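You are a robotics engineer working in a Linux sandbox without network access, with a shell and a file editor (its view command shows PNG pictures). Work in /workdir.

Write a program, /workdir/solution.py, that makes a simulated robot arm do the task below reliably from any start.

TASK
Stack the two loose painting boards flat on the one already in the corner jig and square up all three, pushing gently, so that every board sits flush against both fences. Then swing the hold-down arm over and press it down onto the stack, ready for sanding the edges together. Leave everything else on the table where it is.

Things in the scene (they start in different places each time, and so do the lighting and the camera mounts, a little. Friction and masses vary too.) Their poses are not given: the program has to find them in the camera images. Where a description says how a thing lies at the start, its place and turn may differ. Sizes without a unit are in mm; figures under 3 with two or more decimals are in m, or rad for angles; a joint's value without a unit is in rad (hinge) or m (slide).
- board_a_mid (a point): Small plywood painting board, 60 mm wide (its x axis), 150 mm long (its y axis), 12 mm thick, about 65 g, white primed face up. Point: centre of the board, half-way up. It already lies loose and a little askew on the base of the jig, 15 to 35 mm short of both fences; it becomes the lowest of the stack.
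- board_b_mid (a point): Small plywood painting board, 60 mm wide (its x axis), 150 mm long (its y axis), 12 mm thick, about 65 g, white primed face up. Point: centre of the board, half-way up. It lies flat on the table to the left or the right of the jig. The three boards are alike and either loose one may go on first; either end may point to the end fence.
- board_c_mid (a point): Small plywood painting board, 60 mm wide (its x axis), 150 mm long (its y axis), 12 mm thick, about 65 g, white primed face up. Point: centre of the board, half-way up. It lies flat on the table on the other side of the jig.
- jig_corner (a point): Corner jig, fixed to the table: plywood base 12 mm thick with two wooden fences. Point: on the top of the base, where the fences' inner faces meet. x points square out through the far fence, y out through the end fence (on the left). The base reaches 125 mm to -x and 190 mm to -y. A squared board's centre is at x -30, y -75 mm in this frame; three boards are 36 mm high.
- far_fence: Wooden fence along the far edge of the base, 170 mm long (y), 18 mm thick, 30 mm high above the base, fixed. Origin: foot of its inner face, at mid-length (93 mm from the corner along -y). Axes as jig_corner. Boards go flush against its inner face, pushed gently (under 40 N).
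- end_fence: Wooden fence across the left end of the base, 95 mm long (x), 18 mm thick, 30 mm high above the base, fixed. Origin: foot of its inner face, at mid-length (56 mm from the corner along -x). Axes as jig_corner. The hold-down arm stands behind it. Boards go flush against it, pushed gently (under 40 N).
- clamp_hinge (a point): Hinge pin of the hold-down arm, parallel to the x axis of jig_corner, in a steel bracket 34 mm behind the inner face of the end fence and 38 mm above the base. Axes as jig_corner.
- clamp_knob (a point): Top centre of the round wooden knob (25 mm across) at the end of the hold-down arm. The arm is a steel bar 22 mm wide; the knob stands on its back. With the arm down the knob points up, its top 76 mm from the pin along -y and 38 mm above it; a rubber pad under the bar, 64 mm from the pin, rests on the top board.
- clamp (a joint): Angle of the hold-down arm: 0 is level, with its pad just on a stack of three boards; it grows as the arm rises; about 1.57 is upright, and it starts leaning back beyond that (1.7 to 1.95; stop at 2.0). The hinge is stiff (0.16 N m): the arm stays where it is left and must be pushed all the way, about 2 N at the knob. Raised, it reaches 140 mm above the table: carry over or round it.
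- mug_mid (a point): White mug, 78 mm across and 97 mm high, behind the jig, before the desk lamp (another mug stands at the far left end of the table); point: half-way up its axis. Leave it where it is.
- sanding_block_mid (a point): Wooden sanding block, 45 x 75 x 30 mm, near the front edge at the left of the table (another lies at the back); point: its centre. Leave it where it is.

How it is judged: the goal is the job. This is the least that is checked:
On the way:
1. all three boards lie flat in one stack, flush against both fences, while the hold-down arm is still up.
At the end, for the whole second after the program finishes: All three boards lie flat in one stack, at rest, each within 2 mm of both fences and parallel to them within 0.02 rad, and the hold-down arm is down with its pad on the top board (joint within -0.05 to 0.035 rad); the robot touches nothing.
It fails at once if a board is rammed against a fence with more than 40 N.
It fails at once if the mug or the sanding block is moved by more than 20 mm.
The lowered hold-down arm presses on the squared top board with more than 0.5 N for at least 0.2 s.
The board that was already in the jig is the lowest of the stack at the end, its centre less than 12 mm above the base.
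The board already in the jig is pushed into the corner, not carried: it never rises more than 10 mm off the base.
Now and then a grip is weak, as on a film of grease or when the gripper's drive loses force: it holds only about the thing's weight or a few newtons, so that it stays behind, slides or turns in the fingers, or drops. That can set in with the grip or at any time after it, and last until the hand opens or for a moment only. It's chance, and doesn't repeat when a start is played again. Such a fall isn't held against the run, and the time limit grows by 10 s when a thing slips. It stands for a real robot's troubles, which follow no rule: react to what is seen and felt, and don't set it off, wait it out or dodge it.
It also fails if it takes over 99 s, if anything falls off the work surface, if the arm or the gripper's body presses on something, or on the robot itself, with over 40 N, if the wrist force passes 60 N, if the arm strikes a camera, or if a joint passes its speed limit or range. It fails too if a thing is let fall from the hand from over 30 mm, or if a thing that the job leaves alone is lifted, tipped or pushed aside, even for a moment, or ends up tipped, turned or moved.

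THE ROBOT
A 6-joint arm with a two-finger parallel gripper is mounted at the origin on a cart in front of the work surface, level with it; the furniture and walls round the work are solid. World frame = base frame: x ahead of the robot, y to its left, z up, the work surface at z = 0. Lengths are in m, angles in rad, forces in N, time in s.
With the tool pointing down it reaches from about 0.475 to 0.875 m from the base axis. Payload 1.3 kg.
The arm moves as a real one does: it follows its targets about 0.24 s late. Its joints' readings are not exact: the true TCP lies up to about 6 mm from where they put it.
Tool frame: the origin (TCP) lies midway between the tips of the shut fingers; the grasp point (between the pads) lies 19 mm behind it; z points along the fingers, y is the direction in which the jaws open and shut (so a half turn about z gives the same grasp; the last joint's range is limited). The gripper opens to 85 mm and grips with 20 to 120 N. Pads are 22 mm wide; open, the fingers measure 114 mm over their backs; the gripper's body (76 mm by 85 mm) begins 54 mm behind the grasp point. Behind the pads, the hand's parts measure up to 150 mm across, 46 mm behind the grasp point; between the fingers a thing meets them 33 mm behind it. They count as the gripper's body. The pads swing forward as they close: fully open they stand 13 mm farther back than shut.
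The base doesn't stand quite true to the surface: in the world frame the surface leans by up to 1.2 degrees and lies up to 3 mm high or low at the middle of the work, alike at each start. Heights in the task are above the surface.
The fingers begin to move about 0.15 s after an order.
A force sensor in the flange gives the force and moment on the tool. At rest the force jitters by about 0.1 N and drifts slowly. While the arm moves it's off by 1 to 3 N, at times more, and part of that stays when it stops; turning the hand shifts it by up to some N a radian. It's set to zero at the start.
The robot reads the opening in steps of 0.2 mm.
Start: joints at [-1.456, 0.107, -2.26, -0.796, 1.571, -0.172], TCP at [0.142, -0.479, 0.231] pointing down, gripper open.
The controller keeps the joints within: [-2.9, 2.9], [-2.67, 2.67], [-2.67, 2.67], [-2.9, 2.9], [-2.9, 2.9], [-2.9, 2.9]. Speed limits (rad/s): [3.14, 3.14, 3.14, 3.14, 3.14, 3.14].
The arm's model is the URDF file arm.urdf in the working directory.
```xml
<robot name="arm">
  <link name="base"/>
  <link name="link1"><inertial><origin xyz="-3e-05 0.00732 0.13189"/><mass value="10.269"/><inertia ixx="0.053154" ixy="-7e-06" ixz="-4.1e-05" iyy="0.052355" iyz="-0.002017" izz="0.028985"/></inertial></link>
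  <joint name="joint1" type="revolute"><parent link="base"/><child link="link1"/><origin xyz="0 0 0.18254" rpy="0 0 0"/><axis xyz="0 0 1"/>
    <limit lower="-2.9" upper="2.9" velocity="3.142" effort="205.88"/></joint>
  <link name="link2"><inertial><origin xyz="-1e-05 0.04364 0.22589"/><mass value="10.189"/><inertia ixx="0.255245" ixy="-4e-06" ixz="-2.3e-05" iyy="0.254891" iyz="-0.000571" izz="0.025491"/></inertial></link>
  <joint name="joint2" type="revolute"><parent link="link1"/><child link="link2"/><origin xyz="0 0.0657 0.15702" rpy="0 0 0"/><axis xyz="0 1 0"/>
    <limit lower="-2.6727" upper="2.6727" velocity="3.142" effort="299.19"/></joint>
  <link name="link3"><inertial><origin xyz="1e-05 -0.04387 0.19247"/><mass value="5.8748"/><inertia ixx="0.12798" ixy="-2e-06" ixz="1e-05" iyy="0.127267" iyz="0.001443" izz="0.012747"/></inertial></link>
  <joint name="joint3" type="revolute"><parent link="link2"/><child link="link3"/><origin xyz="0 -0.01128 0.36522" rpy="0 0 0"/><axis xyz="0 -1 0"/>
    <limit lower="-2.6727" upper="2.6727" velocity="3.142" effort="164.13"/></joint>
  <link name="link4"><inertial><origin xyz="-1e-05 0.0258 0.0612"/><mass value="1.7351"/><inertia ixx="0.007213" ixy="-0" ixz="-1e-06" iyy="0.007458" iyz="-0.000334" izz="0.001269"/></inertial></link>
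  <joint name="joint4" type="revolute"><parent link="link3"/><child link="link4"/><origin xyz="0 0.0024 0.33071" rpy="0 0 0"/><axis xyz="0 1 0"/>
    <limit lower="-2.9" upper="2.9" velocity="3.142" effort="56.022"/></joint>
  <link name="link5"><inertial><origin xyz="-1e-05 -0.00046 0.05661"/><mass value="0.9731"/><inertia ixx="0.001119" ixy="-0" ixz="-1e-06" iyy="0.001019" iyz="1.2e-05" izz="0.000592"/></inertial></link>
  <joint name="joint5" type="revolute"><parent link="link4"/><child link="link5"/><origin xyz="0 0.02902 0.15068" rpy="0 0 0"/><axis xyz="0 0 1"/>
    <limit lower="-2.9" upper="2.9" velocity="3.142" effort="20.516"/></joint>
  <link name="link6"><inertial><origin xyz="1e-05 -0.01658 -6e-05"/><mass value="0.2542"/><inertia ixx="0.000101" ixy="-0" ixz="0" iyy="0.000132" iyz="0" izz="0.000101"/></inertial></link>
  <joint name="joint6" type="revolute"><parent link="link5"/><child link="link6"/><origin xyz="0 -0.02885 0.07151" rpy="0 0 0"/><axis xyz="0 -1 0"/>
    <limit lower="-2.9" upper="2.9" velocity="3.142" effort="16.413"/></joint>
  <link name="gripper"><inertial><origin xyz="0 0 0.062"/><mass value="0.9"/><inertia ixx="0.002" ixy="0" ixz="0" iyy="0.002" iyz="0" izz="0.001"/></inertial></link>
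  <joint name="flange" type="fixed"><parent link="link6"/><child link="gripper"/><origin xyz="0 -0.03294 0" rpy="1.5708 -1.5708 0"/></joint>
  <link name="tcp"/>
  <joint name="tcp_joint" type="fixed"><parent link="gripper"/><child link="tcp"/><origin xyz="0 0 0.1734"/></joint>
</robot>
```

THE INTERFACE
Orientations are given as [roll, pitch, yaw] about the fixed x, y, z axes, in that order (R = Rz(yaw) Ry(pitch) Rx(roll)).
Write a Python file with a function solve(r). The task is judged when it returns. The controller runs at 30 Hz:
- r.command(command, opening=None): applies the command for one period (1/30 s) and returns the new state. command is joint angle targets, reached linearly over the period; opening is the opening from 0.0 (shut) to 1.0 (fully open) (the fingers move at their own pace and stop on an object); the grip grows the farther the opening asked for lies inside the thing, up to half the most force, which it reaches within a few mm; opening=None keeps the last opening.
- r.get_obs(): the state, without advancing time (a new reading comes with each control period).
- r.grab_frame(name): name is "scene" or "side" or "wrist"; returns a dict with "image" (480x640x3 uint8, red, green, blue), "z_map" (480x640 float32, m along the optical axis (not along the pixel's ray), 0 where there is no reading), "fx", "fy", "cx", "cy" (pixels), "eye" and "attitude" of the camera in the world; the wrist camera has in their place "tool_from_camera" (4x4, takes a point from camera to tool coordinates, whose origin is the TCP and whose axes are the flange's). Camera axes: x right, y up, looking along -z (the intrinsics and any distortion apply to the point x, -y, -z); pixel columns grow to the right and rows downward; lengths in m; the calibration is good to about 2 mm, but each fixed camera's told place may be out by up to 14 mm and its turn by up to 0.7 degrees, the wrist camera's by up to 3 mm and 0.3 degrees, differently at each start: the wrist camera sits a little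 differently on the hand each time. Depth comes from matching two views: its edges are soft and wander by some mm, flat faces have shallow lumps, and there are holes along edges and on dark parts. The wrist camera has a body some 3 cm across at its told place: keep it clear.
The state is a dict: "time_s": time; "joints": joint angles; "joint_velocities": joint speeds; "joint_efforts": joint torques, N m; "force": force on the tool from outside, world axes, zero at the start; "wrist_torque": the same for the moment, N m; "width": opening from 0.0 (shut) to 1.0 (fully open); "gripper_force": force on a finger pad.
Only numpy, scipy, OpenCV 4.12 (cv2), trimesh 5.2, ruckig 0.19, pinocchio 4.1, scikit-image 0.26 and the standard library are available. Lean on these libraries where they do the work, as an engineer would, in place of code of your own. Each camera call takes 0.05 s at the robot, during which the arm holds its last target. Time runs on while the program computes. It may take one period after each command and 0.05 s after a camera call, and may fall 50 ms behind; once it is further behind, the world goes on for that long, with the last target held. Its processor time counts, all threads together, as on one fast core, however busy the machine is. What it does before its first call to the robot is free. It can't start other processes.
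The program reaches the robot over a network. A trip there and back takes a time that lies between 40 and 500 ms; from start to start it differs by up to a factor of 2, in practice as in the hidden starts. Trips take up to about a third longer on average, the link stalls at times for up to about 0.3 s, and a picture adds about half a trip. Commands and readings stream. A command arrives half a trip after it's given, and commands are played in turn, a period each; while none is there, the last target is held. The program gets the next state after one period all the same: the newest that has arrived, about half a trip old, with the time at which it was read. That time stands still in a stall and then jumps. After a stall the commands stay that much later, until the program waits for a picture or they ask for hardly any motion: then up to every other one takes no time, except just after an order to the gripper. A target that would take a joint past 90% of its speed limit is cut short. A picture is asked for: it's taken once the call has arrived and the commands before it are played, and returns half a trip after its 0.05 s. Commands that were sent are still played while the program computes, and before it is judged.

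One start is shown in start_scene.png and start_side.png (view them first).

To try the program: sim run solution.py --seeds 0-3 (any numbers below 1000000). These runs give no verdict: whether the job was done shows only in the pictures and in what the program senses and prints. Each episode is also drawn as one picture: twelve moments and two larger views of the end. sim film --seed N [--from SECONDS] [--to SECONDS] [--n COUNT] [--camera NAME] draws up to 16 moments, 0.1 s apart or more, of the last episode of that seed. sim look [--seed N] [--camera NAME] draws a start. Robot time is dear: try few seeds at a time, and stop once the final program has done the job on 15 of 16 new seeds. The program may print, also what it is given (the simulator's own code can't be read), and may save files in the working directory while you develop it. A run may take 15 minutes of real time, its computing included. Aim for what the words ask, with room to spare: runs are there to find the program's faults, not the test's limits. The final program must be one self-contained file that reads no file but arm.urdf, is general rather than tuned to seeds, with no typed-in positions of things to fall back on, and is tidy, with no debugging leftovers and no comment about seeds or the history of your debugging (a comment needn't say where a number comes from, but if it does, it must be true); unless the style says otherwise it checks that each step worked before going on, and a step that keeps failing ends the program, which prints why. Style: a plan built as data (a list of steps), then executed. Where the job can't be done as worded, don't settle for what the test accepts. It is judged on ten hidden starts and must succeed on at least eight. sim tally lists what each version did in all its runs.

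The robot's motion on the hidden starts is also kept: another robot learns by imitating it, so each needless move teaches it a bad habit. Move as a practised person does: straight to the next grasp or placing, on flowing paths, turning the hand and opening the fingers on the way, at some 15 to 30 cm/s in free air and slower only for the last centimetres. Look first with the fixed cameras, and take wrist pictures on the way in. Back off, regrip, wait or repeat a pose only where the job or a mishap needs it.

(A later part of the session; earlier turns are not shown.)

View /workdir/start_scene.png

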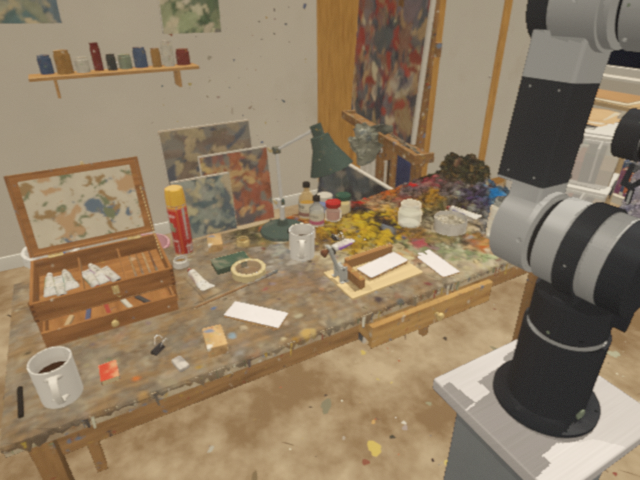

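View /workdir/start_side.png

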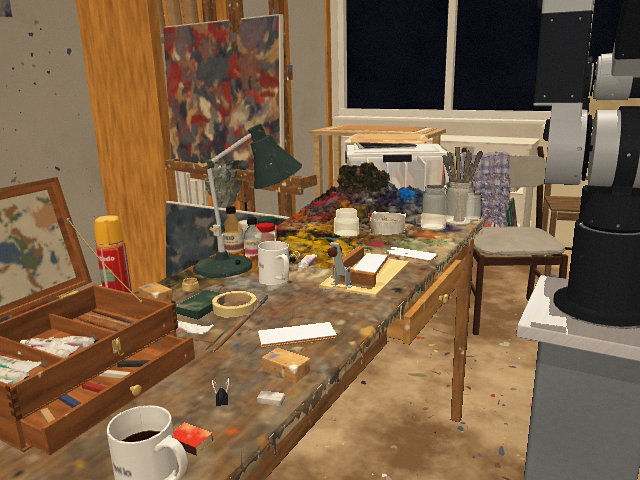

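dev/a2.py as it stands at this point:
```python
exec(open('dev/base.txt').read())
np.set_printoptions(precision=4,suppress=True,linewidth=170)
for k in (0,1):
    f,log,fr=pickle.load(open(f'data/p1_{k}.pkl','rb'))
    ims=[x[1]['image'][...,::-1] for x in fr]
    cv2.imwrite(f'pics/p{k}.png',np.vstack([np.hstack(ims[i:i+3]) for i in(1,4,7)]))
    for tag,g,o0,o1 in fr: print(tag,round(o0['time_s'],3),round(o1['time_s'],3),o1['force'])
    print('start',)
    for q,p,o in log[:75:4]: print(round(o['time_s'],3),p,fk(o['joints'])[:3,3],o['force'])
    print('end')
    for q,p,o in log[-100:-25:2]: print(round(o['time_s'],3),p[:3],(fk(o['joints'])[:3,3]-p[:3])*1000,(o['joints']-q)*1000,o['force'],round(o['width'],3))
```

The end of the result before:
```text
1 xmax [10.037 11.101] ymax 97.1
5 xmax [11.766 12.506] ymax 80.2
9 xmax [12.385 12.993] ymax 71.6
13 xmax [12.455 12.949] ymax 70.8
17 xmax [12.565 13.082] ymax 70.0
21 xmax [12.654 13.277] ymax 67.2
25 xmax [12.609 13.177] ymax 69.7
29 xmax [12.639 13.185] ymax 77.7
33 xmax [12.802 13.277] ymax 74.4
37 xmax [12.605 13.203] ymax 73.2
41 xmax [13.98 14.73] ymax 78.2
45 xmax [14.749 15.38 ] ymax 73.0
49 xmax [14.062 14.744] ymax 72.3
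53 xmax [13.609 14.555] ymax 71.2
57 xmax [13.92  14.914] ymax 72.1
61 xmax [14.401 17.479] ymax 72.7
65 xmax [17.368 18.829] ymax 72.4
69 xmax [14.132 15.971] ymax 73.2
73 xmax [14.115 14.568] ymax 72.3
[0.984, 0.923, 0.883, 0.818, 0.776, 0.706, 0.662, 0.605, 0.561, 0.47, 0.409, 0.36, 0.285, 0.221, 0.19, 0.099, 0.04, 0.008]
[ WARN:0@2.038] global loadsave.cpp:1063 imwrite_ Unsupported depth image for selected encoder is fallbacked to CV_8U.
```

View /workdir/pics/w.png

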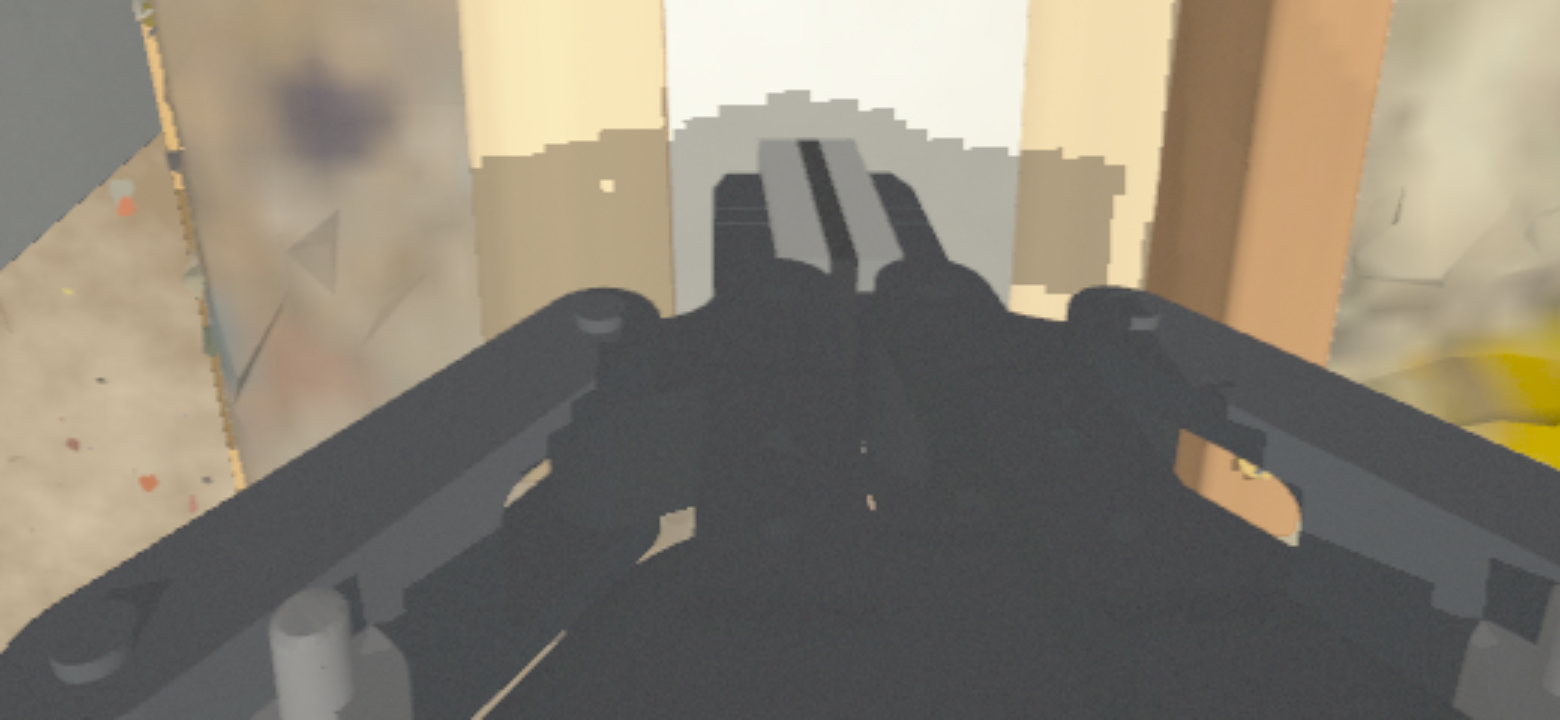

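```bash
cd /workdir; cat > solution.py <<'E'
"""Stack two painting boards on the one in the corner jig, square them up and clamp them.

The job is the list PLAN at the end of this file; solve() executes it step by step.

Poses are 4x4 matrices, lengths are in m. The frames used:
  hand   origin at the TCP, x towards the wrist camera, y across the jaws, z up the fingers
  board  origin in the middle of the white face, x along the board, z up
  jig    the task's jig_corner
"""
from collections import deque, namedtuple
from dataclasses import dataclass

import cv2
import numpy as np
import pinocchio as pin
from scipy.ndimage import gaussian_filter1d
from scipy.optimize import least_squares

# The things.
LENGTH, WIDTH, THICK = 0.150, 0.060, 0.012
BASE_X, BASE_Y = -0.125, -0.190
FENCE_THICK, FENCE_HIGH = 0.018, 0.030
FAR_FENCE_Y, END_FENCE_X = (-0.178, -0.008), (-0.1035, -0.0085)
HINGE_Y, HINGE_Z = 0.034, 0.038
KNOB_ALONG, KNOB_ABOVE, KNOB_RADIUS = 0.076, 0.038, 0.0125
CLAMP_TOP = 0.128

# The robot.
DT = 1 / 30
STROKE = 0.085
PAD_HALF = 0.011
WRIST_RANGE = 2.75

# How it moves.
FAST, NEAR, SLOW = 0.28, 0.10, 0.035      # m/s: free air, close to things, pushing
ACCEL = 0.9
TURN_ARM = 0.16                           # m of path that a turn of one radian counts for
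OPEN, GRIP, RELEASE, SPREAD = 0.072, 0.055, 0.068, 0.060
TIP_GAP = 0.003                           # fingertips above the surface a board lies on
OVER_CLAMP = CLAMP_TOP + 0.028            # height above the base that clears the raised arm
STACK_X = -0.054                          # leaves room for a finger at the far fence
FEEL_FROM = 0.0018                        # feeling starts this far before an expected contact


class StepFailed(Exception):
    """A step did not have its effect."""


# ------------------------------------------------------------------ geometry

def pose(x=0.0, y=0.0, z=0.0, yaw=0.0, pitch=0.0, roll=0.0):
    T = np.eye(4)
    T[:3, :3] = pin.rpy.rpyToMatrix(float(roll), float(pitch), float(yaw))
    T[:3, 3] = x, y, z
    return T


def apply(T, points):
    return np.asarray(points) @ T[:3, :3].T + T[:3, 3]


inv = np.linalg.inv
FLIP = pose(roll=np.pi)                   # between the tool frame and the hand frame


def wrap(angle, period=2 * np.pi):
    return (angle + period / 2) % period - period / 2


def yaw_of(T):
    return np.arctan2(T[1, 0], T[0, 0])


def tilt_of(T):
    return np.arccos(np.clip(T[2, 2], -1, 1))


def wrist_turn(T):
    """About the angle of the last joint, negated, when the hand is at T."""
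    return wrap(yaw_of(T) - np.arctan2(T[1, 3], T[0, 3]) + 0.11)


def coordinates(T):
    """The arguments of pose() for a hand pose, with the yaw that the last joint can reach."""
    roll, pitch, _ = pin.rpy.matrixToRpy(T[:3, :3])
    yaw = np.arctan2(T[1, 3], T[0, 3]) - 0.11 + wrist_turn(T)
    return np.r_[T[:3, 3], yaw, pitch, roll]


def tip_setback(gap):
    """How far the fingertips stand behind the TCP with the jaws `gap` apart."""
    return 0.0572 - np.sqrt(0.0575 ** 2 - (gap / 2 - 0.0055) ** 2)


def grid(xs, ys, z, step=0.004):
    X, Y = np.meshgrid(*(np.linspace(a, b, int(abs(b - a) / step) + 2) for a, b in (xs, ys)))
    return np.c_[X.ravel(), Y.ravel(), np.full(X.size, z)]


def fit_plane(points, tolerances):
    """Coefficients of z = a x + b y + c, and which points agree with them."""
    A = np.c_[points[:, :2], np.ones(len(points))]
    keep = np.ones(len(points), bool)
    for tolerance in tolerances:
        if keep.sum() < 30:
            raise StepFailed("too few depth readings on a flat face")
        plane = np.linalg.lstsq(A[keep], points[keep, 2], rcond=None)[0]
        keep = np.abs(points[:, 2] - A @ plane) < tolerance
    return plane, keep


def onto_plane(T, plane):
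    return T @ pose(z=plane[2], pitch=-np.arctan(plane[0]), roll=np.arctan(plane[1]))


# ------------------------------------------------------------------ the arm

Via = namedtuple("Via", "pose speed blend gap", defaults=(FAST, 0.0, None))
Via.__doc__ = "A waypoint: the speed up to it, its corner's radius, the jaw gap on the way to it."


def trajectory(start, vias):
    """Hand coordinates and via index for each period of a path with rounded corners."""
    scale = np.r_[1, 1, 1, [TURN_ARM] * 3]
    corners = [start * scale] + [coordinates(via.pose) * scale for via in vias]
    points, legs = [corners[0]], [0]
    for i, via in enumerate(vias):
        before, corner = corners[i], corners[i + 1]
        after = corners[min(i + 2, len(vias))]
        into, out = np.linalg.norm(corner - before), np.linalg.norm(after - corner)
        radius = min(via.blend, np.linalg.norm(corner - points[-1]), 0.6 * out)
        entry = corner + (before - corner) * radius / max(into, 1e-9)
        count = int(np.linalg.norm(entry - points[-1]) / 0.001) + 2
        points += list(np.linspace(points[-1], entry, count + 1)[1:])
        legs += [i] * count
        if radius > 0:
            leave = corner + (after - corner) * radius / out
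            for t in np.linspace(0, 1, int(radius / 0.0005) + 3)[1:]:
                points.append((1 - t) ** 2 * entry + 2 * t * (1 - t) * corner + t * t * leave)
                legs.append(i + (t > 0.5))
    points, legs = np.array(points), np.array(legs)
    distinct = np.r_[True, np.linalg.norm(np.diff(points, axis=0), axis=1) > 1e-7]
    points, legs = points[distinct], legs[distinct]
    if len(points) < 3:
        return [(corners[-1] / scale, len(vias) - 1)]

    steps = np.linalg.norm(np.diff(points, axis=0), axis=1)
    bend = np.linalg.norm(np.diff(np.diff(points, axis=0) / steps[:, None], axis=0), axis=1)
    speed = np.array([via.speed for via in vias])[legs]
    speed[1:-1] = np.minimum(speed[1:-1], np.sqrt(1.5 * ACCEL * steps[1:] / (bend + 1e-9)))
    speed[0] = speed[-1] = 0
    for i, step in enumerate(steps):
        speed[i + 1] = min(speed[i + 1], np.sqrt(speed[i] ** 2 + 2 * ACCEL * step))
    for i, step in reversed(list(enumerate(steps))):
        speed[i] = min(speed[i], np.sqrt(speed[i + 1] ** 2 + 2 * ACCEL * step))
    times = np.r_[0, np.cumsum(2 * steps / (speed[1:] + speed[:-1]))]
    ticks = np.arange(-DT, times[-1] + 3 * DT, DT)
    index = gaussian_filter1d(np.interp(ticks, times, np.r_[0, np.cumsum(steps)]), 1.2, mode="nearest")
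    index = np.interp(index, np.r_[0, np.cumsum(steps)], np.arange(len(points)))
    index[-1] = len(points) - 1
    path = np.column_stack([np.interp(index, np.arange(len(points)), c) for c in points.T]) / scale
    return list(zip(path, legs[np.ceil(index).astype(int)]))


class Arm:
    """Streams hand poses to the robot and watches what it feels."""

    def __init__(self, robot, model):
        self.robot, self.model, self.data = robot, model, model.createData()
        self.tcp = model.getFrameId("tcp")
        self.state = robot.get_obs()
        self.joints = np.array(self.state["joints"])
        self.target = self.hand_at(self.joints)
        self.forces = deque([self.state["force"]], maxlen=15)

    def hand_at(self, joints):
        pin.framesForwardKinematics(self.model, self.data, np.asarray(joints))
        return self.data.oMf[self.tcp].homogeneous @ FLIP

    @property
    def hand(self):
        return self.hand_at(self.state["joints"])

    @property
    def gap(self):
        return self.state["width"] * STROKE

    def holds_board(self):
        return abs(self.gap - WIDTH) < 0.003

    def send(self, target, gap=None):
        joints = self.joints.copy()
        for _ in range(8):
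            T = self.hand_at(joints)
            error = np.r_[target[:3, 3] - T[:3, 3], pin.log3(target[:3, :3] @ T[:3, :3].T)]
            if np.abs(error).max() < 1e-6:
                break
            J = pin.computeFrameJacobian(self.model, self.data, joints, self.tcp, pin.LOCAL_WORLD_ALIGNED)
            joints += np.linalg.solve(J, error)
        if (np.abs(joints) > self.model.upperPositionLimit - 0.03).any() or np.abs(joints - self.joints).max() > 0.15:
            raise StepFailed("the pose is out of the arm's reach")
        self.joints, self.target = joints, target
        self.state = self.robot.command(joints, None if gap is None else gap / STROKE)
        self.forces.append(self.state["force"])

    def wait(self, seconds, gap=None, until=None):
        for _ in range(round(seconds / DT)):
            self.send(self.target, gap)
            if until and until():
                return True
        return False

    def move(self, *vias, carrying=False):
        """Follow a path. Gives way at a collision, and brakes if a carried board is lost."""
        path = trajectory(coordinates(self.target), vias)
        for i, (point, leg) in enumerate(path):
            self.send(pose(*point), vias[leg].gap)
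            if np.linalg.norm(self.state["force"] - self.forces[0]) > 20:
                self.give_way()
                raise StepFailed("the hand ran into something")
            if carrying and not self.holds_board():
                self.brake([p for p, _ in path[i:]])
                raise StepFailed("the board slipped out of the fingers")

    def brake(self, path):
        for k in np.cumsum(np.linspace(1, 0, 9)[1:]):
            self.send(pose(*(np.interp(k, np.arange(len(path)), c) for c in np.transpose(path))))

    def give_way(self):
        """Take the target back to where the hand was last felt to be."""
        for point in np.linspace(coordinates(self.target), coordinates(self.hand), 7)[1:]:
            self.send(pose(*point))
        self.wait(0.5)

    def feel(self, direction, limit, lead, force):
        """Creep along `direction` until the hand stands against a rise of `force`.

        The target never runs more than `lead` ahead of the hand, which bounds the contact force
        however late the readings come. Returns the distance covered, or None at `limit`.
        """
        start, free = self.target.copy(), np.median(self.forces, axis=0)
        sent, track = 0.0, deque(maxlen=4)
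        for _ in range(round(8 / DT)):
            reached = (self.hand[:3, 3] - start[:3, 3]) @ direction
            track.append((self.state["time_s"], reached))
            pushing = (free - self.state["force"]) @ direction
            crawling = reached - track[0][1] <= 0.003 * (track[-1][0] - track[0][0])
            if pushing > force and (crawling or pushing > 3 * force):
                return reached
            if reached > limit:
                break
            sent = np.clip(reached + lead, sent, sent + 0.005 * DT)
            self.send(pose(*(direction * sent)) @ start)
        return None

    def picture(self, settle=0.2):
        """A wrist frame and the hand's pose when it was taken."""
        self.wait(settle)
        frame = self.robot.grab_frame("wrist")
        self.state = self.robot.get_obs()
        return frame, self.hand_at(self.state["joints"] - 0.04 * self.state["joint_velocities"])


# ------------------------------------------------------------------ seeing

class View:
    """A picture with the pose of its camera."""

    def __init__(self, frame, camera):
        self.frame, self.camera = frame, camera
        self.image = frame["image"].astype(np.float32) + 8

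    def project(self, points):
        p, f = apply(inv(self.camera), points), self.frame
        return np.stack([f["cx"] - f["fx"] * p[..., 0] / p[..., 2],
                         f["cy"] + f["fy"] * p[..., 1] / p[..., 2]], axis=-1)

    def colours(self, pixels):
        return cv2.remap(self.image, pixels.astype(np.float32), None, cv2.INTER_LINEAR,
                         borderMode=cv2.BORDER_REPLICATE)

    def cloud(self, stride=2, nearest=0.0):
        """Points and their colours, for the pixels with a depth beyond `nearest`."""
        f = self.frame
        v, u = np.nonzero(f["z_map"][::stride, ::stride] > nearest)
        v, u = v * stride, u * stride
        rays = np.c_[(u - f["cx"]) / f["fx"], (f["cy"] - v) / f["fy"], -np.ones(len(u))]
        return apply(self.camera, rays * f["z_map"][v, u, None]), self.image[v, u]


def whiteness(colours):
    return np.log(colours[..., 2])


def brightness(colours):
    return np.log(colours[..., 1])


def darkness(colours):
    return -colours[..., 0] / 100


def redness(colours):
    return 2 * np.log(colours[..., 0] / colours[..., 1])


class Outline:
    """Straight edges (from, to, outward direction) across which `feature` falls."""

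    def __init__(self, feature, edges, step=0.002):
        self.feature = feature
        points, along, outward = [], [], []
        for a, b, out in edges:
            length = np.linalg.norm(np.subtract(b, a))
            count = max(12, int(length / step))
            points += list(np.linspace(a, b, count))
            along += [np.subtract(b, a) / length] * count
            outward += [out] * count
        self.points, self.along, self.outward = np.array(points), np.array(along), np.array(outward)

    def pixels(self, view, T):
        """Where the edge points fall in the picture, and their outward normals there."""
        at = view.project(apply(T, self.points))
        normal = (view.project(apply(T, self.points + 1e-4 * self.along)) - at)[:, ::-1] * [1, -1]
        out = view.project(apply(T, self.points + 1e-4 * self.outward)) - at
        normal *= np.sign(np.sum(normal * out, axis=1, keepdims=True))
        return at, normal / np.linalg.norm(normal, axis=1, keepdims=True)

    def contrast(self, view, T):
        at, normal = self.pixels(view, T)
        inside, outside = self.feature(view.colours(np.stack([at - 1.5 * normal, at + 1.5 * normal])))
        return np.clip(inside - outside, 0, 0.3).mean()

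    def measure(self, view, T, reach):
        """The strongest fall within `reach` pixels of each edge point."""
        at, normal = self.pixels(view, T)
        offsets = np.arange(-reach - 1, reach + 1.1, 0.5)
        profile = self.feature(view.colours(at[:, None] + offsets[:, None] * normal[:, None]))
        fall, offsets = profile[:, :-4] - profile[:, 4:], offsets[2:-2]
        peak, peak_at = fall.max(axis=1), offsets[fall.argmax(axis=1)]
        weight = np.maximum(fall - peak[:, None] / 2, 0) * (np.abs(offsets - peak_at[:, None]) <= 2)
        offset = weight @ offsets / (weight.sum(axis=1) + 1e-9)
        found = (peak > 0.12) & (np.abs(peak_at) < reach)
        return self.points[found], (at + offset[:, None] * normal)[found], normal[found]


def fit_outlines(view, T, outlines, free=("x", "y", "yaw"), reaches=(6, 3)):
    """Shift T until the outlines lie on edges. Also returns the share of points that do."""
    for reach in reaches:
        points, pixels, normals = (np.vstack(part) for part in zip(*(o.measure(view, T, reach) for o in outlines)))
        if len(points) < 20:
            return T, 0.0

        def misses(shift):
            moved = T @ pose(**dict(zip(free, shift)))
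            return np.sum((view.project(apply(moved, points)) - pixels) * normals, axis=1)

        fit = least_squares(misses, np.zeros(len(free)), loss="cauchy", f_scale=reach / 6, x_scale=1e-3, ftol=1e-4)
        T = T @ pose(**dict(zip(free, fit.x)))
    return T, np.sum(np.abs(fit.fun) < 1) / sum(len(o.points) for o in outlines)


FACE_X, FACE_Y = LENGTH / 2 - 0.0005, WIDTH / 2 - 0.0005      # the primer stops short of the edge
BOARD_SIDES = Outline(whiteness, [((-0.072, s * FACE_Y, 0), (0.072, s * FACE_Y, 0), (0, s, 0)) for s in (1, -1)], 0.003)
BOARD_ENDS = Outline(whiteness, [((s * FACE_X, -0.027, 0), (s * FACE_X, 0.027, 0), (s, 0, 0)) for s in (1, -1)], 0.0015)
FENCE_FEET = Outline(redness, [((0, -0.172, 0), (0, -0.014, 0), (-1, 0, 0)),
                               ((-0.098, 0, 0), (-0.014, 0, 0), (0, -1, 0))])
BASE_RIM = Outline(brightness, [((BASE_X, -0.185, 0), (BASE_X, 0.03, 0), (-1, 0, 0)),
                                ((-0.12, BASE_Y, 0), (0, BASE_Y, 0), (0, -1, 0))], 0.004)
OPEN_TIPS = Outline(darkness, [edge for s in (1, -1) for edge in (
    ((0.0103, s * 0.0445, 0.0143), (0.0103, s * 0.0485, 0.0143), (0, 0, -1)),
    ((-0.007, s * 0.04265, 0.0143), (0.007, s * 0.04265, 0.0143), (0, -s, 0)))])


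def box(X, Y, xs, ys):
    return (X > xs[0]) & (X < xs[1]) & (Y > ys[0]) & (Y < ys[1])


def board_template(X, Y):
    face = box(X, Y, (-0.075, 0.075), (-0.03, 0.03))
    border = box(X, Y, (-0.087, 0.087), (-0.042, 0.042)) & ~face
    return face / face.sum() - border / border.sum()


def fence_template(X, Y):
    tops = box(X, Y, (0, FENCE_THICK), FAR_FENCE_Y) | box(X, Y, END_FENCE_X, (0, FENCE_THICK))
    return tops / tops.sum()


def match_template(points, values, template, size, yaws, half, count=1, cell=0.003):
    """Lay the values out as a top view and find the best places for a template in it.

    Returns (score, pose) pairs, best first, with the template's origin within `half` of (0, 0).
    """
    margin = int(size / cell)
    inner = (np.asarray(half) / cell).astype(int)
    shape = 2 * (inner + margin) + 1
    index = np.rint(points[:, :2] / cell).astype(int) + inner + margin
    within = ((index >= 0) & (index < shape)).all(axis=1)
    flat = np.ravel_multi_index(index[within].T, shape)
    total, seen = (cv2.GaussianBlur(np.bincount(flat, w, shape.prod()).reshape(shape).astype(np.float32), (5, 5), 0.9)
                   for w in (values[within], None))
    field = total / np.maximum(seen, 0.03)
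    X, Y = np.mgrid[-margin:margin + 1, -margin:margin + 1] * cell
    scores = np.array([cv2.matchTemplate(field, template(X * c + Y * s, Y * c - X * s).astype(np.float32), cv2.TM_CCORR)
                       for c, s in zip(np.cos(yaws), np.sin(yaws))])
    X, Y = np.mgrid[-inner[0]:inner[0] + 1, -inner[1]:inner[1] + 1] * cell
    matches = []
    for _ in range(count):
        k, i, j = np.unravel_index(scores.argmax(), scores.shape)
        matches.append((scores[k, i, j], pose(X[i, j], Y[i, j], 0, yaws[k])))
        scores[:, np.hypot(X - X[i, j], Y - Y[i, j]) < 0.1] = -1
    return matches


def white_share(colours, among):
    """0 to 1: how close each colour is to the whitest of those picked by `among`."""
    if among.sum() < 100:
        raise StepFailed("the table is not in view")
    blue = colours[:, 2]
    return np.clip((blue / np.percentile(blue[among], 98.5) - 0.5) / 0.4, 0, 1) * among


def boards_from_afar(frame):
    """Rough poses of the three boards from a fixed camera, right to left, or None."""
    view = View(frame, pose(*frame["eye"], *frame["attitude"][::-1]))
    points, colours = view.cloud(stride=1)
    ahead = box(points[:, 0], points[:, 1], (0.35, 0.85), (-0.6, 0.6)) & (np.abs(points[:, 2]) < 0.07)
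    points, colours = points[ahead], colours[ahead]
    plane, _ = fit_plane(points[::8], (0.02, 0.01, 0.006, 0.005))
    low = points[:, 2] - points[:, :2] @ plane[:2] - plane[2] < 0.03
    area = pose(0.6)
    matches = match_template(apply(inv(area), points), white_share(colours, low), board_template, 0.1,
                             np.arange(0, np.pi, np.pi / 24), (0.2, 0.55), count=3, cell=0.005)
    if matches[-1][0] < 0.2:
        return None
    return sorted((area @ T @ pose(z=THICK) for _, T in matches), key=lambda T: T[1, 3])


def fit_board(view, guess, points, colours, flat):
    """The exact pose of a board near `guess`; if `flat`, it keeps the guess's tilt."""
    T = guess
    for window in (0.012, 0.004) if flat else (0.04, 0.006):
        local = apply(inv(T), points)
        face = box(local[:, 0], local[:, 1], (-0.06, 0.06), (-0.021, 0.021)) & (np.abs(local[:, 2]) < window)
        if face.sum() < 100:
            raise StepFailed("no board where one was expected")
        face &= colours[:, 2] >= np.median(colours[face, 2]) * 0.9
        if flat:
            T = T @ pose(z=np.median(local[face, 2]))
        else:
            T = onto_plane(T, fit_plane(local[face], (0.008, 0.004, 0.002, 0.001))[0])
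    T, _ = fit_outlines(view, T, [BOARD_SIDES], ("y", "yaw"), (10, 5))
    slides = [T @ pose(x) for x in np.arange(-0.04, 0.04, 0.0015)]
    T = max(slides, key=lambda S: BOARD_SIDES.contrast(view, S) + BOARD_ENDS.contrast(view, S))
    T, share = fit_outlines(view, T, [BOARD_SIDES, BOARD_ENDS], reaches=(4, 2))
    if share < 0.35:
        raise StepFailed("the board's outline is not clear")
    return T


def find_board(view, guess, points, colours):
    """The pose of a board that lies flat within a few cm of `guess`."""
    local = apply(inv(guess), points)
    near = box(local[:, 0], local[:, 1], (-0.14, 0.14), (-0.1, 0.1)) & (np.abs(local[:, 2]) < 0.02)
    (_, shift), = match_template(local, white_share(colours, near), board_template, 0.1,
                                 np.arange(-0.3, 0.31, 0.05), (0.05, 0.045))
    return fit_board(view, guess @ shift, points[near], colours[near], flat=True)


def find_jig(view, board, points, colours):
    """The pose of the jig, given the board that lies in it (its x towards the end fence)."""
    T = board @ pose(z=-THICK, yaw=-np.pi / 2) @ pose(0.055, 0.1)
    local = apply(inv(T), points)
    base = box(local[:, 0], local[:, 1], (-0.11, -0.015), (-0.17, -0.02)) & (np.abs(local[:, 2]) < 0.003)
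    plane, _ = fit_plane(local[base], (0.002, 0.001))
    T = onto_plane(T, plane)
    local = apply(inv(T), points)
    fence = (np.abs(local[:, 2] - FENCE_HIGH) < 0.006) & (redness(colours) > 0.45)
    (score, shift), = match_template(local, fence.astype(float), fence_template, 0.185,
                                     np.arange(-0.25, 0.26, 0.02), (0.04, 0.04))
    T, share = fit_outlines(view, T @ shift, [FENCE_FEET, BASE_RIM], reaches=(8, 4, 2))
    if score < 0.4 or share < 0.5:
        raise StepFailed("the jig's fences are not clear")
    local = apply(inv(T), points)
    base = box(local[:, 0], local[:, 1], (-0.118, -0.006), (-0.18, -0.008)) & (np.abs(local[:, 2]) < 0.002)
    on_board = apply(inv(board), points)
    top = box(on_board[:, 0], on_board[:, 1], (-0.068, 0.068), (-0.023, 0.023))
    base &= ~box(on_board[:, 0], on_board[:, 1], (-0.085, 0.085), (-0.04, 0.04))
    return onto_plane(T, fit_plane(np.vstack([local[base], local[top] - (0, 0, THICK)]), (0.002, 0.001))[0])


def knob_top(angle):
    """(y, z) of the knob's top in the jig frame with the hold-down arm at `angle`."""
    c, s = np.cos(angle), np.sin(angle)
    return HINGE_Y - KNOB_ALONG * c + KNOB_ABOVE * s, HINGE_Z + KNOB_ALONG * s + KNOB_ABOVE * c


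def find_clamp(local):
    """The x and the angle of the raised hold-down arm, and its points, from points in the jig frame."""
    arm = local[box(local[:, 0], local[:, 1], (-0.09, 0.02), (0.0, 0.125)) & (np.abs(local[:, 2] - 0.105) < 0.03)]
    if len(arm) < 40:
        raise StepFailed("the raised hold-down arm is not in view")
    x = np.percentile(arm[:, 0], (5, 95)).mean()
    angles = np.linspace(1.2, 2.0, 41)
    angle = np.interp(np.percentile(arm[:, 1], 98), knob_top(angles)[0], angles)
    return x, angle, arm


# ------------------------------------------------------------------ the job

# What the hand sweeps on its way down, jaws at OPEN: x range, y range, height above the tips.
HAND_PARTS = (((-0.011, 0.011), (0.033, 0.044), 0.0), ((-0.011, 0.011), (-0.044, -0.033), 0.0),
              ((-0.011, 0.011), (-0.051, 0.051), 0.016), ((-0.020, 0.020), (-0.072, 0.072), 0.036),
              ((-0.040, 0.040), (-0.043, 0.043), 0.066), ((0.050, 0.086), (-0.001, 0.035), 0.118))


def clearance(tips, obstacles):
    """The room round the hand when it comes straight down to the fingertip pose `tips`."""
    local, room = apply(inv(tips), obstacles), np.inf
    for xs, ys, height in HAND_PARTS:
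        p = local[local[:, 2] > height, :2]
        if len(p):
            room = min(room, np.maximum(np.array([xs[0], ys[0]]) - p, p - (xs[1], ys[1])).max(axis=1).min())
    return room


@dataclass
class Board:
    """What is known of a loose board."""
    pose: np.ndarray
    lost_at: np.ndarray = None      # where the hand was when the board left it
    in_hand: np.ndarray = None      # its pose in the hand frame
    stacked: bool = False


class Job:
    """The steps of the job and what they have found out."""

    def __init__(self, robot, model):
        self.robot, self.arm = robot, Arm(robot, model)
        self.mount = None           # the wrist camera in the hand frame
        self.boards = {}            # the loose boards
        self.first = None           # rough pose of the board in the jig
        self.jig = None
        self.stack = []             # poses of the stacked boards in the jig frame, lowest first
        self.doubt = 0.0            # how far a fall may have shifted them
        self.clamp_x = self.clamp_angle = self.clamp_points = None

    # Helpers.

    def look(self):
        """A wrist view, with the points and colours of all that lies beyond the fingers."""
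        frame, hand = self.arm.picture()
        view = View(frame, hand @ self.mount)
        return (view, *view.cloud(nearest=0.16))

    def in_jig(self, T):
        return inv(self.jig) @ T

    def at_height(self, T, z):
        """The level pose `z` above the jig's base that lies over T and has its yaw."""
        local = self.in_jig(T)
        return self.jig @ pose(local[0, 3], local[1, 3], z, yaw_of(local))

    def way_over(self, goal, height, gap=None):
        """Vias from the hand's target to above `goal`: at `height`, or over the clamp if it is near."""
        start, end = (self.in_jig(T)[:3, 3] for T in (self.arm.target, goal))
        line = np.linspace(start[:2], end[:2], 30)
        if np.linalg.norm(line - (self.clamp_x, 0.06), axis=1).min() < 0.115:
            height = max(height, OVER_CLAMP)
        vias = []
        if start[2] < height - 0.01:
            vias.append(Via(self.at_height(self.arm.target, height), FAST, 0.5 * (height - start[2])))
        if end[2] < height - 0.01:
            vias.append(Via(self.at_height(goal, height), FAST, 0.6 * (height - end[2]), gap))
        return vias

    def fixtures(self):
        """Points on the jig, the clamp and the stack."""
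        points = [grid((BASE_X, 0.02), (BASE_Y, 0.06), 0),
                  grid((0, FENCE_THICK), FAR_FENCE_Y, FENCE_HIGH),
                  grid(END_FENCE_X, (0, FENCE_THICK), FENCE_HIGH),
                  grid((self.clamp_x - 0.02, self.clamp_x + 0.02), (0.02, 0.05), 0.05), self.clamp_points]
        points += [apply(T, grid((-0.075, 0.075), (-0.03, 0.03), 0)) for T in self.stack]
        return apply(self.jig, np.vstack(points))

    def choose_grasp(self, board, obstacles):
        """The fingertip pose on a board that has room and needs the least turning, and that room."""
        obstacles = obstacles[np.linalg.norm(obstacles[:, :2] - board[:2, 3], axis=1) < 0.15]
        options = []
        for end in (0, np.pi):
            for offset in np.linspace(-0.04, 0.04, 9):
                tips = board @ pose(offset, 0, TIP_GAP - THICK, end)
                if abs(wrist_turn(tips)) < WRIST_RANGE:
                    room, yaw = clearance(tips, obstacles), coordinates(tips)[3]
                    turning = abs(yaw - coordinates(self.arm.target)[3]) + abs(abs(yaw - yaw_of(self.jig)) - np.pi / 2)
                    options.append((min(room, 0.006) - 0.04 * abs(offset) - 0.0005 * turning, room, tips))
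        _, room, tips = max(options, key=lambda option: option[0])
        return tips, room

    def search(self, board):
        """Find a board that has left the hand, from above the place where it did."""
        x, y = board.lost_at[:2, 3]
        above = self.at_height(pose(x, y, 0, yaw_of(self.arm.target)), 0.2)
        self.arm.move(*self.way_over(above, 0.12), Via(above, gap=OPEN))
        view, points, colours = self.look()
        area = self.at_height(above, 0)
        local = apply(inv(area), points)
        unknown = (local[:, 2] < 0.08) & (local[:, 2] > -0.03)
        others = [b.pose for b in self.boards.values() if b is not board and not b.stacked]
        for T in [self.jig @ T for T in self.stack] + others:
            p = apply(inv(T), points)
            unknown &= ~(box(p[:, 0], p[:, 1], (-0.085, 0.085), (-0.04, 0.04)) & (p[:, 2] < 0.005))
        white = white_share(colours, unknown)
        (score, shift), = match_template(local, white, board_template, 0.1, np.arange(0, np.pi, np.pi / 36),
                                         (0.15, 0.18), cell=0.004)
        if score < 0.25:
            raise StepFailed("the fallen board is not in view")
        p = apply(inv(shift), local)
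        face = box(p[:, 0], p[:, 1], (-0.07, 0.07), (-0.025, 0.025)) & (white > 0.5)
        guess = onto_plane(area @ shift, fit_plane(p[face], (0.01, 0.005, 0.002))[0])
        board.pose = fit_board(view, guess, points[unknown], colours[unknown], flat=False)
        if np.hypot(*(self.in_jig(board.pose)[:2, 3] - self.stack[0][:2, 3])) < 0.16:
            self.doubt = 0.012
        return points

    def lies_on_stack(self, T):
        """Whether a board lies on the stack well enough for the pushes to square it."""
        local = self.in_jig(T)
        return (tilt_of(local) < 0.025 and abs(local[2, 3] - THICK * (len(self.stack) + 1)) < 0.004
                and abs(wrap(yaw_of(local) - np.pi / 2, np.pi)) < 0.2
                and np.abs(local[:2, 3] - self.stack[0][:2, 3]).max() < 0.022)

    def stack_corner(self):
        """The least x and y of any stacked board."""
        corners = [(x * LENGTH / 2, y * WIDTH / 2, 0) for x in (1, -1) for y in (1, -1)]
        return np.vstack([apply(T, corners) for T in self.stack]).min(axis=0)[:2] - self.doubt

    def push(self, start, axis, flush, gap):
        """Come down at `start` (jig frame) and push along an axis until the hand is at `flush`."""
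        end = start.copy()
        end[axis, 3] = flush - FEEL_FROM
        start, end = self.jig @ start, self.jig @ end
        height = 3 * THICK + 0.016
        here = self.in_jig(self.arm.target)[2, 3]
        rise = [Via(self.at_height(self.arm.target, height), NEAR, 0.012)] if here < height else []
        self.arm.move(*rise, Via(self.at_height(start, height), FAST, 0.014, gap),
                      Via(start, NEAR, 0.004), Via(end, SLOW))
        direction = self.jig[:3, axis]
        reached = self.arm.feel(direction, limit=FEEL_FROM + 0.005, lead=0.0014, force=4.0)
        self.arm.move(Via(pose(*(-0.006 * direction)) @ self.arm.target, NEAR))
        if reached is None:
            raise StepFailed("the stack did not come up against the fence")
        return reached - FEEL_FROM

    # Steps.

    def survey(self):
        """Find the boards with a fixed camera, and the wrist camera's seat from the fingertips."""
        for camera in ("scene", "side"):
            found = boards_from_afar(self.robot.grab_frame(camera))
            if found:
                break
        else:
            raise StepFailed("three boards are not to be seen")
        self.boards = {"right": Board(found[0]), "left": Board(found[2])}
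        self.first = found[1]
        frame, _ = self.arm.picture(settle=0)
        told = FLIP @ frame["tool_from_camera"]
        tips, share = fit_outlines(View(frame, told), np.eye(4), [OPEN_TIPS], ("x", "y", "z"), (12, 6, 3))
        self.mount = inv(tips) @ told if share > 0.7 and np.abs(tips[:3, 3]).max() < 0.006 else told

    def locate_jig(self):
        """Swing in over the jig and measure it, the board in it and the hold-down arm."""
        across = wrap(yaw_of(self.first) - np.pi / 2, np.pi)
        guess = pose(*self.first[:3, 3], across + np.pi / 2) @ pose(z=THICK)
        above = pose(*guess[:2, 3], 0.18, across) @ pose(-0.045, 0.035)
        a, b = coordinates(self.arm.target), coordinates(above)
        middle = (a + b) / 2
        middle[:2] *= (np.hypot(*a[:2]) + np.hypot(*b[:2])) / 2 / np.hypot(*middle[:2]) * 1.04
        swing = [Via(pose(*middle), FAST, 0.25)] if np.linalg.norm(a[:2] - b[:2]) > 0.2 else []
        self.arm.move(*swing, Via(above, gap=OPEN))
        view, points, colours = self.look()
        board = find_board(view, guess, points, colours)
        self.first = board @ pose(z=-THICK)
        self.jig = find_jig(view, board, points, colours)
        board = self.in_jig(board)
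        self.stack = [pose(*board[:2, 3], THICK, yaw_of(board))]
        self.clamp_x, self.clamp_angle, self.clamp_points = find_clamp(apply(inv(self.jig), points))

    def pick(self, side):
        """Look at a loose board on the way in, come down round it and grip it."""
        board, arm = self.boards[side], self.arm
        if board.lost_at is None:
            guess = self.at_height(board.pose, 0)
            tips, _ = self.choose_grasp(guess, self.fixtures())
            above = self.at_height(guess, 0.11) @ pose(yaw=yaw_of(tips) - yaw_of(guess)) @ pose(-0.025)
            vias = self.way_over(above, 0.06, OPEN)
            if vias and self.in_jig(vias[-1].pose)[2, 3] > 0.11:
                above = vias.pop().pose
            arm.move(*vias, Via(above, gap=OPEN))
            view, points, colours = self.look()
            board.lost_at = guess
            board.pose = find_board(view, guess, points, colours)
        else:
            points = self.search(board)
            if self.lies_on_stack(board.pose):
                board.stacked = True
                self.stack.append(self.in_jig(board.pose))
                return
        board.lost_at = board.pose
        local = apply(inv(board.pose), points)
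        tall = points[(local[:, 2] > 0.009) & (self.in_jig(arm.hand)[2, 3] - 0.03 > apply(inv(self.jig), points)[:, 2])]
        tips, room = self.choose_grasp(board.pose, np.vstack([self.fixtures(), tall]))
        if room < -0.001 or tilt_of(tips) > 0.6:
            raise StepFailed("the fingers have no room at the board")
        grasp = tips @ pose(z=-tip_setback(WIDTH))
        approach = grasp @ pose(z=0.05)
        height = max(0.07, self.in_jig(arm.target)[2, 3] - 0.03)
        if abs(coordinates(grasp)[3] - coordinates(arm.target)[3]) > 0.5:
            height = self.in_jig(arm.target)[2, 3]
        arm.move(Via(self.at_height(approach, height), FAST, 0.03, OPEN), Via(approach, FAST, 0.02),
                 Via(grasp @ pose(z=0.02), FAST, 0.005), Via(grasp, 0.07))
        arm.wait(0.1)
        if not arm.wait(1.5, GRIP, until=lambda: arm.holds_board() and arm.state["gripper_force"] > 1):
            raise StepFailed("the fingers closed without gripping the board")
        board.in_hand = inv(grasp) @ board.pose

    def place(self, side):
        """Carry the board over the stack, check how it sits in the hand, and set it down."""
        board, arm = self.boards[side], self.arm
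        if board.stacked:
            return
        lowest, top = self.stack[0], THICK * (len(self.stack) + 1)
        spot = pose(min(STACK_X, (STACK_X + lowest[0, 3]) / 2), lowest[1, 3], top)
        spot = min((self.jig @ spot @ pose(yaw=yaw) for yaw in (np.pi / 2, -np.pi / 2)),
                   key=lambda T: abs(coordinates(T @ inv(board.in_hand))[3] - coordinates(arm.target)[3]))
        above = spot @ pose(z=0.022) @ inv(board.in_hand)
        try:
            arm.move(Via(arm.target @ pose(z=0.015), NEAR, 0.005), *self.way_over(above, 0.06),
                     Via(above), carrying=True)
            self.check_seat(board)
            arm.move(Via(spot @ pose(z=FEEL_FROM) @ inv(board.in_hand), 0.06), carrying=True)
            reached = arm.feel(-self.jig[:3, 2], limit=FEEL_FROM + 0.005, lead=0.0012, force=2.5)
            if reached is None or not arm.holds_board():
                raise StepFailed("the board was not felt to come down on the stack")
        except StepFailed:
            board.lost_at = arm.hand
            arm.wait(0.3, RELEASE)
            raise
        arm.send(arm.target @ pose(z=0.0008), RELEASE)
        if not arm.wait(1.5, until=lambda: arm.gap > WIDTH + 0.002):
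            raise StepFailed("the fingers did not open")
        board.stacked = True
        self.stack.append(self.in_jig(spot))

    def check_seat(self, board):
        """Measure the height and the pitch of the board between the fingers."""
        frame, _ = self.arm.picture(settle=0)
        points, _ = View(frame, self.mount).cloud()
        points = points[(points[:, 0] > 0.018) & (np.abs(points[:, 1]) < 0.02)]
        local = apply(inv(board.in_hand), points)
        face = (np.abs(local[:, 0]) < 0.065) & (local[:, 2] > -0.024) & (local[:, 2] < 0.03)
        if not self.arm.holds_board() or face.sum() < 100:
            raise StepFailed("the board is no longer in the hand")
        plane, _ = fit_plane(local[face], (0.004, 0.002, 0.001))
        if abs(plane[2]) > 0.0012 or abs(plane[0]) > 0.025:
            board.in_hand = onto_plane(board.in_hand, (plane[0], 0, plane[2]))

    def push_to_far_fence(self):
        """Push the stack's long side with the edges of both spread fingers."""
        x, _ = self.stack_corner()
        y = np.mean([T[1, 3] for T in self.stack])
        start = pose(x - PAD_HALF - 0.007, y, TIP_GAP - tip_setback(SPREAD))
        self.push(start, 0, -WIDTH - PAD_HALF, SPREAD)
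        self.stack = [pose(-WIDTH / 2, T[1, 3], T[2, 3], np.pi / 2) for T in self.stack]

    def push_to_end_fence(self):
        """Push the stack's end with the shut fingers, off centre so that it hugs the far fence."""
        _, y = self.stack_corner()
        start = pose(-0.039, y - PAD_HALF - 0.009, TIP_GAP, -np.pi / 2)
        self.push(start, 1, -LENGTH - PAD_HALF, 0.0)
        self.stack = [pose(-WIDTH / 2, -LENGTH / 2, T[2, 3], np.pi / 2) for T in self.stack]

    def check_stack(self):
        """On the way to the clamp, see that the top board is flush and none sticks out below it."""
        above = self.jig @ pose(-0.08, -0.095, 0.13, -np.pi / 2)
        self.arm.move(Via(self.at_height(self.arm.target, 0.075), FAST, 0.03), Via(above))
        view, points, colours = self.look()
        top = self.in_jig(fit_board(view, self.jig @ self.stack[-1], points, colours, flat=True))
        self.stack[-1], self.doubt = top, 0.004
        if abs(top[2, 3] - 3 * THICK) > 0.004:
            raise StepFailed("the stack is not three boards high")
        if np.abs(top[:2, 3] + (WIDTH / 2, LENGTH / 2)).max() > 0.0018 or abs(wrap(yaw_of(top) - np.pi / 2, np.pi)) > 0.015:
            raise StepFailed("the top board is not flush with the fences")

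    def lower_clamp(self):
        """Get behind the knob, lead it over with the shut fingertips and press it home."""
        def fingertips(angle):
            y, z = knob_top(angle)
            y -= 0.008 * np.clip((0.6 - angle) / 0.5, 0, 1)
            z -= 0.005 * np.clip((angle - 1.0) / 0.5, 0, 1)
            return self.jig @ pose(self.clamp_x, y + PAD_HALF, z, -np.pi / 2)

        arm, angles = self.arm, np.linspace(self.clamp_angle + 0.18, FEEL_FROM / KNOB_ALONG, 16)
        behind = fingertips(angles[0])
        passing = self.jig @ pose(self.clamp_x, 0.0, OVER_CLAMP - 0.005, -np.pi / 2)
        arm.move(Via(passing, FAST, 0.05, 0.0), Via(self.at_height(behind, OVER_CLAMP - 0.005), FAST, 0.025),
                 Via(behind, 0.15, 0.006),
                 *(Via(fingertips(angle), NEAR if angle > 0.2 else SLOW, 0.005) for angle in angles[1:]))
        reached = arm.feel(-self.jig[:3, 2], limit=FEEL_FROM + 0.005, lead=0.0014, force=5.0)
        arm.wait(0.3)
        arm.move(Via(arm.target @ pose(z=0.06), 0.2))
        if reached is None or reached < FEEL_FROM - 0.002:
            raise StepFailed("the hold-down arm was not felt to press on the stack")


Step = namedtuple("Step", "name action args retry_from", defaults=((), None))
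TRIES = 4

PLAN = [
    Step("survey the table", Job.survey),
    Step("locate the jig", Job.locate_jig),
    Step("pick the left board", Job.pick, ("left",)),
    Step("stack the left board", Job.place, ("left",), "pick the left board"),
    Step("pick the right board", Job.pick, ("right",)),
    Step("stack the right board", Job.place, ("right",), "pick the right board"),
    Step("push to the far fence", Job.push_to_far_fence),
    Step("push to the end fence", Job.push_to_end_fence),
    Step("check the stack", Job.check_stack, (), "push to the far fence"),
    Step("lower the clamp", Job.lower_clamp),
]


def solve(r):
    job = Job(r, pin.buildModelFromUrdf("arm.urdf"))
    names = [step.name for step in PLAN]
    failures = dict.fromkeys(names, 0)
    index = 0
    while index < len(PLAN):
        step = PLAN[index]
        try:
            step.action(job, *step.args)
            index += 1
        except StepFailed as reason:
            failures[step.name] += 1
            if failures[step.name] == TRIES:
                print(f"Stopped: could not {step.name} in {TRIES} tries: {reason}.")
                return
            print(f"Could not {step.name}: {reason}. Trying again.")
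            index = names.index(step.retry_from or step.name)
    job.arm.wait(0.3)
    print("Done: the stack is square and clamped.")
E
cat > dev/off.py <<'E'
import sys,pickle,glob,time; sys.path.insert(0,'.')
from solution import *
np.set_printoptions(precision=4,suppress=True,linewidth=170)
for fn in sorted(glob.glob('data/s0_*')):
    d=pickle.load(open(fn,'rb'))
    for n in('scene','side'):
        t=time.process_time(); B=boards_from_afar(d[n]); print(n,round(time.process_time()-t,3),B and [np.r_[T[:2,3],yaw_of(T)] for T in B])
    told=FLIP@d['wrist']['tool_from_camera']
    tips, share = fit_outlines(View(d['wrist'], told), np.eye(4), [OPEN_TIPS], ("x", "y", "z"), (12, 6, 3)); print(tips[:3,3],share)
m=pin.buildModelFromUrdf('arm.urdf')
class R:
    def get_obs(s): return dict(joints=np.zeros(6),force=np.zeros(3))
arm=Arm(R(),m)
for k in(0,1):
    f,log,fr=pickle.load(open(f'data/p1_{k}.pkl','rb')); B=boards_from_afar(f)
    told=FLIP@fr[0][1]['tool_from_camera']; mount=inv(fit_outlines(View(fr[0][1], told), np.eye(4), [OPEN_TIPS], ("x", "y", "z"), (12, 6, 3))[0])@told
    for tag,g,o0,o1 in fr[1:10]:
        i=int(tag[1]); t=time.process_time(); v=View(g,arm.hand_at(o1['joints'])@mount); P,C=v.cloud(nearest=.16)
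        T=find_board(v,B[i]@pose(z=.012*(i==1)),P,C); print(tag,T[:3,3],yaw_of(T),time.process_time()-t)
        if tag in('b1_0.17','b1_0.11'):
            t=time.process_time(); J=find_jig(v,T,P,C); print('  jig',J[:3,3],yaw_of(J),J[:3,2],(inv(J)@T)[:3,3],time.process_time()-t)
E
python dev/off.py
```

```text
scene 0.363 [array([ 0.505 , -0.15  ,  2.7489]), array([0.58  , 0.05  , 1.7017]), array([0.555, 0.425, 1.309])]
side 0.387 [array([ 0.49  , -0.165 ,  2.7489]), array([0.575 , 0.005 , 1.8326]), array([0.545, 0.41 , 1.309])]
[-0.0019  0.0015 -0.0003] 1.0
scene 0.346 [array([ 0.485 , -0.125 ,  2.8798]), array([0.55  , 0.035 , 1.4399]), array([0.5   , 0.38  , 2.7489])]
side 0.36 [array([ 0.505 , -0.135 ,  2.7489]), array([0.565 , 0.015 , 1.5708]), array([0.515 , 0.37  , 2.7489])]
[-0.0029 -0.0009 -0.0009] 1.0
scene 0.335 [array([ 0.505 , -0.21  ,  1.4399]), array([0.51  , 0.01  , 1.7017]), array([0.575 , 0.31  , 1.0472])]
side 0.302 [array([ 0.49  , -0.215 ,  1.4399]), array([ 0.5   , -0.015 ,  1.5708]), array([0.57  , 0.305 , 1.0472])]
[-0.0005 -0.0006  0.0004] 1.0
scene 0.338 [array([ 0.48  , -0.21  ,  0.1309]), array([0.525 , 0.085 , 1.5708]), array([0.56  , 0.385 , 1.8326])]
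side 0.319 [array([ 0.495 , -0.2   ,  0.3927]), array([0.535 , 0.065 , 1.7017]), array([0.575 , 0.39  , 1.8326])]
[-0.0022 -0.0014 -0.0001] 1.0
scene 0.333 [array([ 0.49  , -0.105 ,  3.0107]), array([0.545 , 0.04  , 1.4399]), array([0.56 , 0.315, 2.618])]
side 0.287 [array([ 0.5 , -0.12,  0.  ]), array([0.555 , 0.03  , 1.4399]), array([0.57  , 0.295 , 2.4871])]
[-0.0002 -0.0005 -0.0032] 0.9791666666666666
scene 0.351 [array([ 0.525 , -0.185 ,  1.8326]), array([0.54  , 0.03  , 1.4399]), array([0.5   , 0.365 , 1.1781])]
side 0.333 [array([ 0.515 , -0.19  ,  1.8326]), array([0.53  , 0.03  , 1.4399]), array([0.485 , 0.36  , 1.1781])]
[ 0.0014 -0.0012 -0.002 ] 1.0
b0_0.17 [ 0.4956 -0.1975  0.007 ] 0.1402767726355262 0.29611973999999996
b0_0.11 [ 0.4954 -0.198   0.0073] 0.14105755853058655 0.21518757999999938
b0_0.06 [ 0.4956 -0.1985  0.0078] 0.13978701837802424 0.1824129000000001
b1_0.17 [0.5214 0.1144 0.023 ] 1.558715444045411 0.2015260999999997
  jig [0.5839 0.2169 0.0116] -0.030315644681618865 [ 0.0074 -0.0107  0.9999] [-0.0595 -0.1042  0.0121] 0.19957274999999974
b1_0.11 [0.5215 0.114  0.0233] 1.5580438999059831 0.21395025999999895
  jig [0.5845 0.2165 0.0118] -0.03225764796604368 [ 0.0072 -0.0106  0.9999] [-0.0597 -0.1043  0.0122] 0.17014766999999864
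b1_0.06 [0.5219 0.1138 0.0238] 1.5579549106105002 0.18950384000000042
b2_0.17 [0.5666 0.3915 0.0127] 1.8347542920659126 0.1904383799999998
b2_0.11 [0.5668 0.3915 0.0127] 1.8347304731343321 0.20826809999999973
b2_0.06 [0.5672 0.3914 0.013 ] 1.8345234332295628 0.18701062999999962
b0_0.17 [ 0.4945 -0.1049  0.009 ] 3.0605019936616316 0.27464412199999977
b0_0.11 [ 0.4946 -0.1053  0.0092] 3.059929638217547 0.24954709999999913
b0_0.06 [ 0.4948 -0.1056  0.0096] 3.0621825714144 0.14242116000000138
b1_0.17 [0.5358 0.0455 0.0234] 1.4069779111059177 0.25888695000000084
  jig [0.6038 0.1361 0.0118] -0.15846114678638284 [ 0.003  -0.0098  0.9999] [-0.0529 -0.1001  0.0123] 0.17928095000000077
b1_0.11 [0.5357 0.0452 0.0234] 1.4069214727178194 0.25786869000000046
  jig [0.6038 0.136  0.0118] -0.15890666481515756 [ 0.0043 -0.0107  0.9999] [-0.053  -0.1003  0.0123] 0.18892044899999938
b1_0.06 [0.5398 0.0677 0.0238] 1.4085423577620515 0.21445326999999992
b2_0.17 [0.5565 0.3109 0.0123] 2.5578658710547955 0.2012335580000002
b2_0.11 [0.5566 0.3105 0.0122] 2.558038303644676 0.1311190720000006
b2_0.06 [0.5569 0.3103 0.0124] 2.5585661059799043 0.19477978900000004
```

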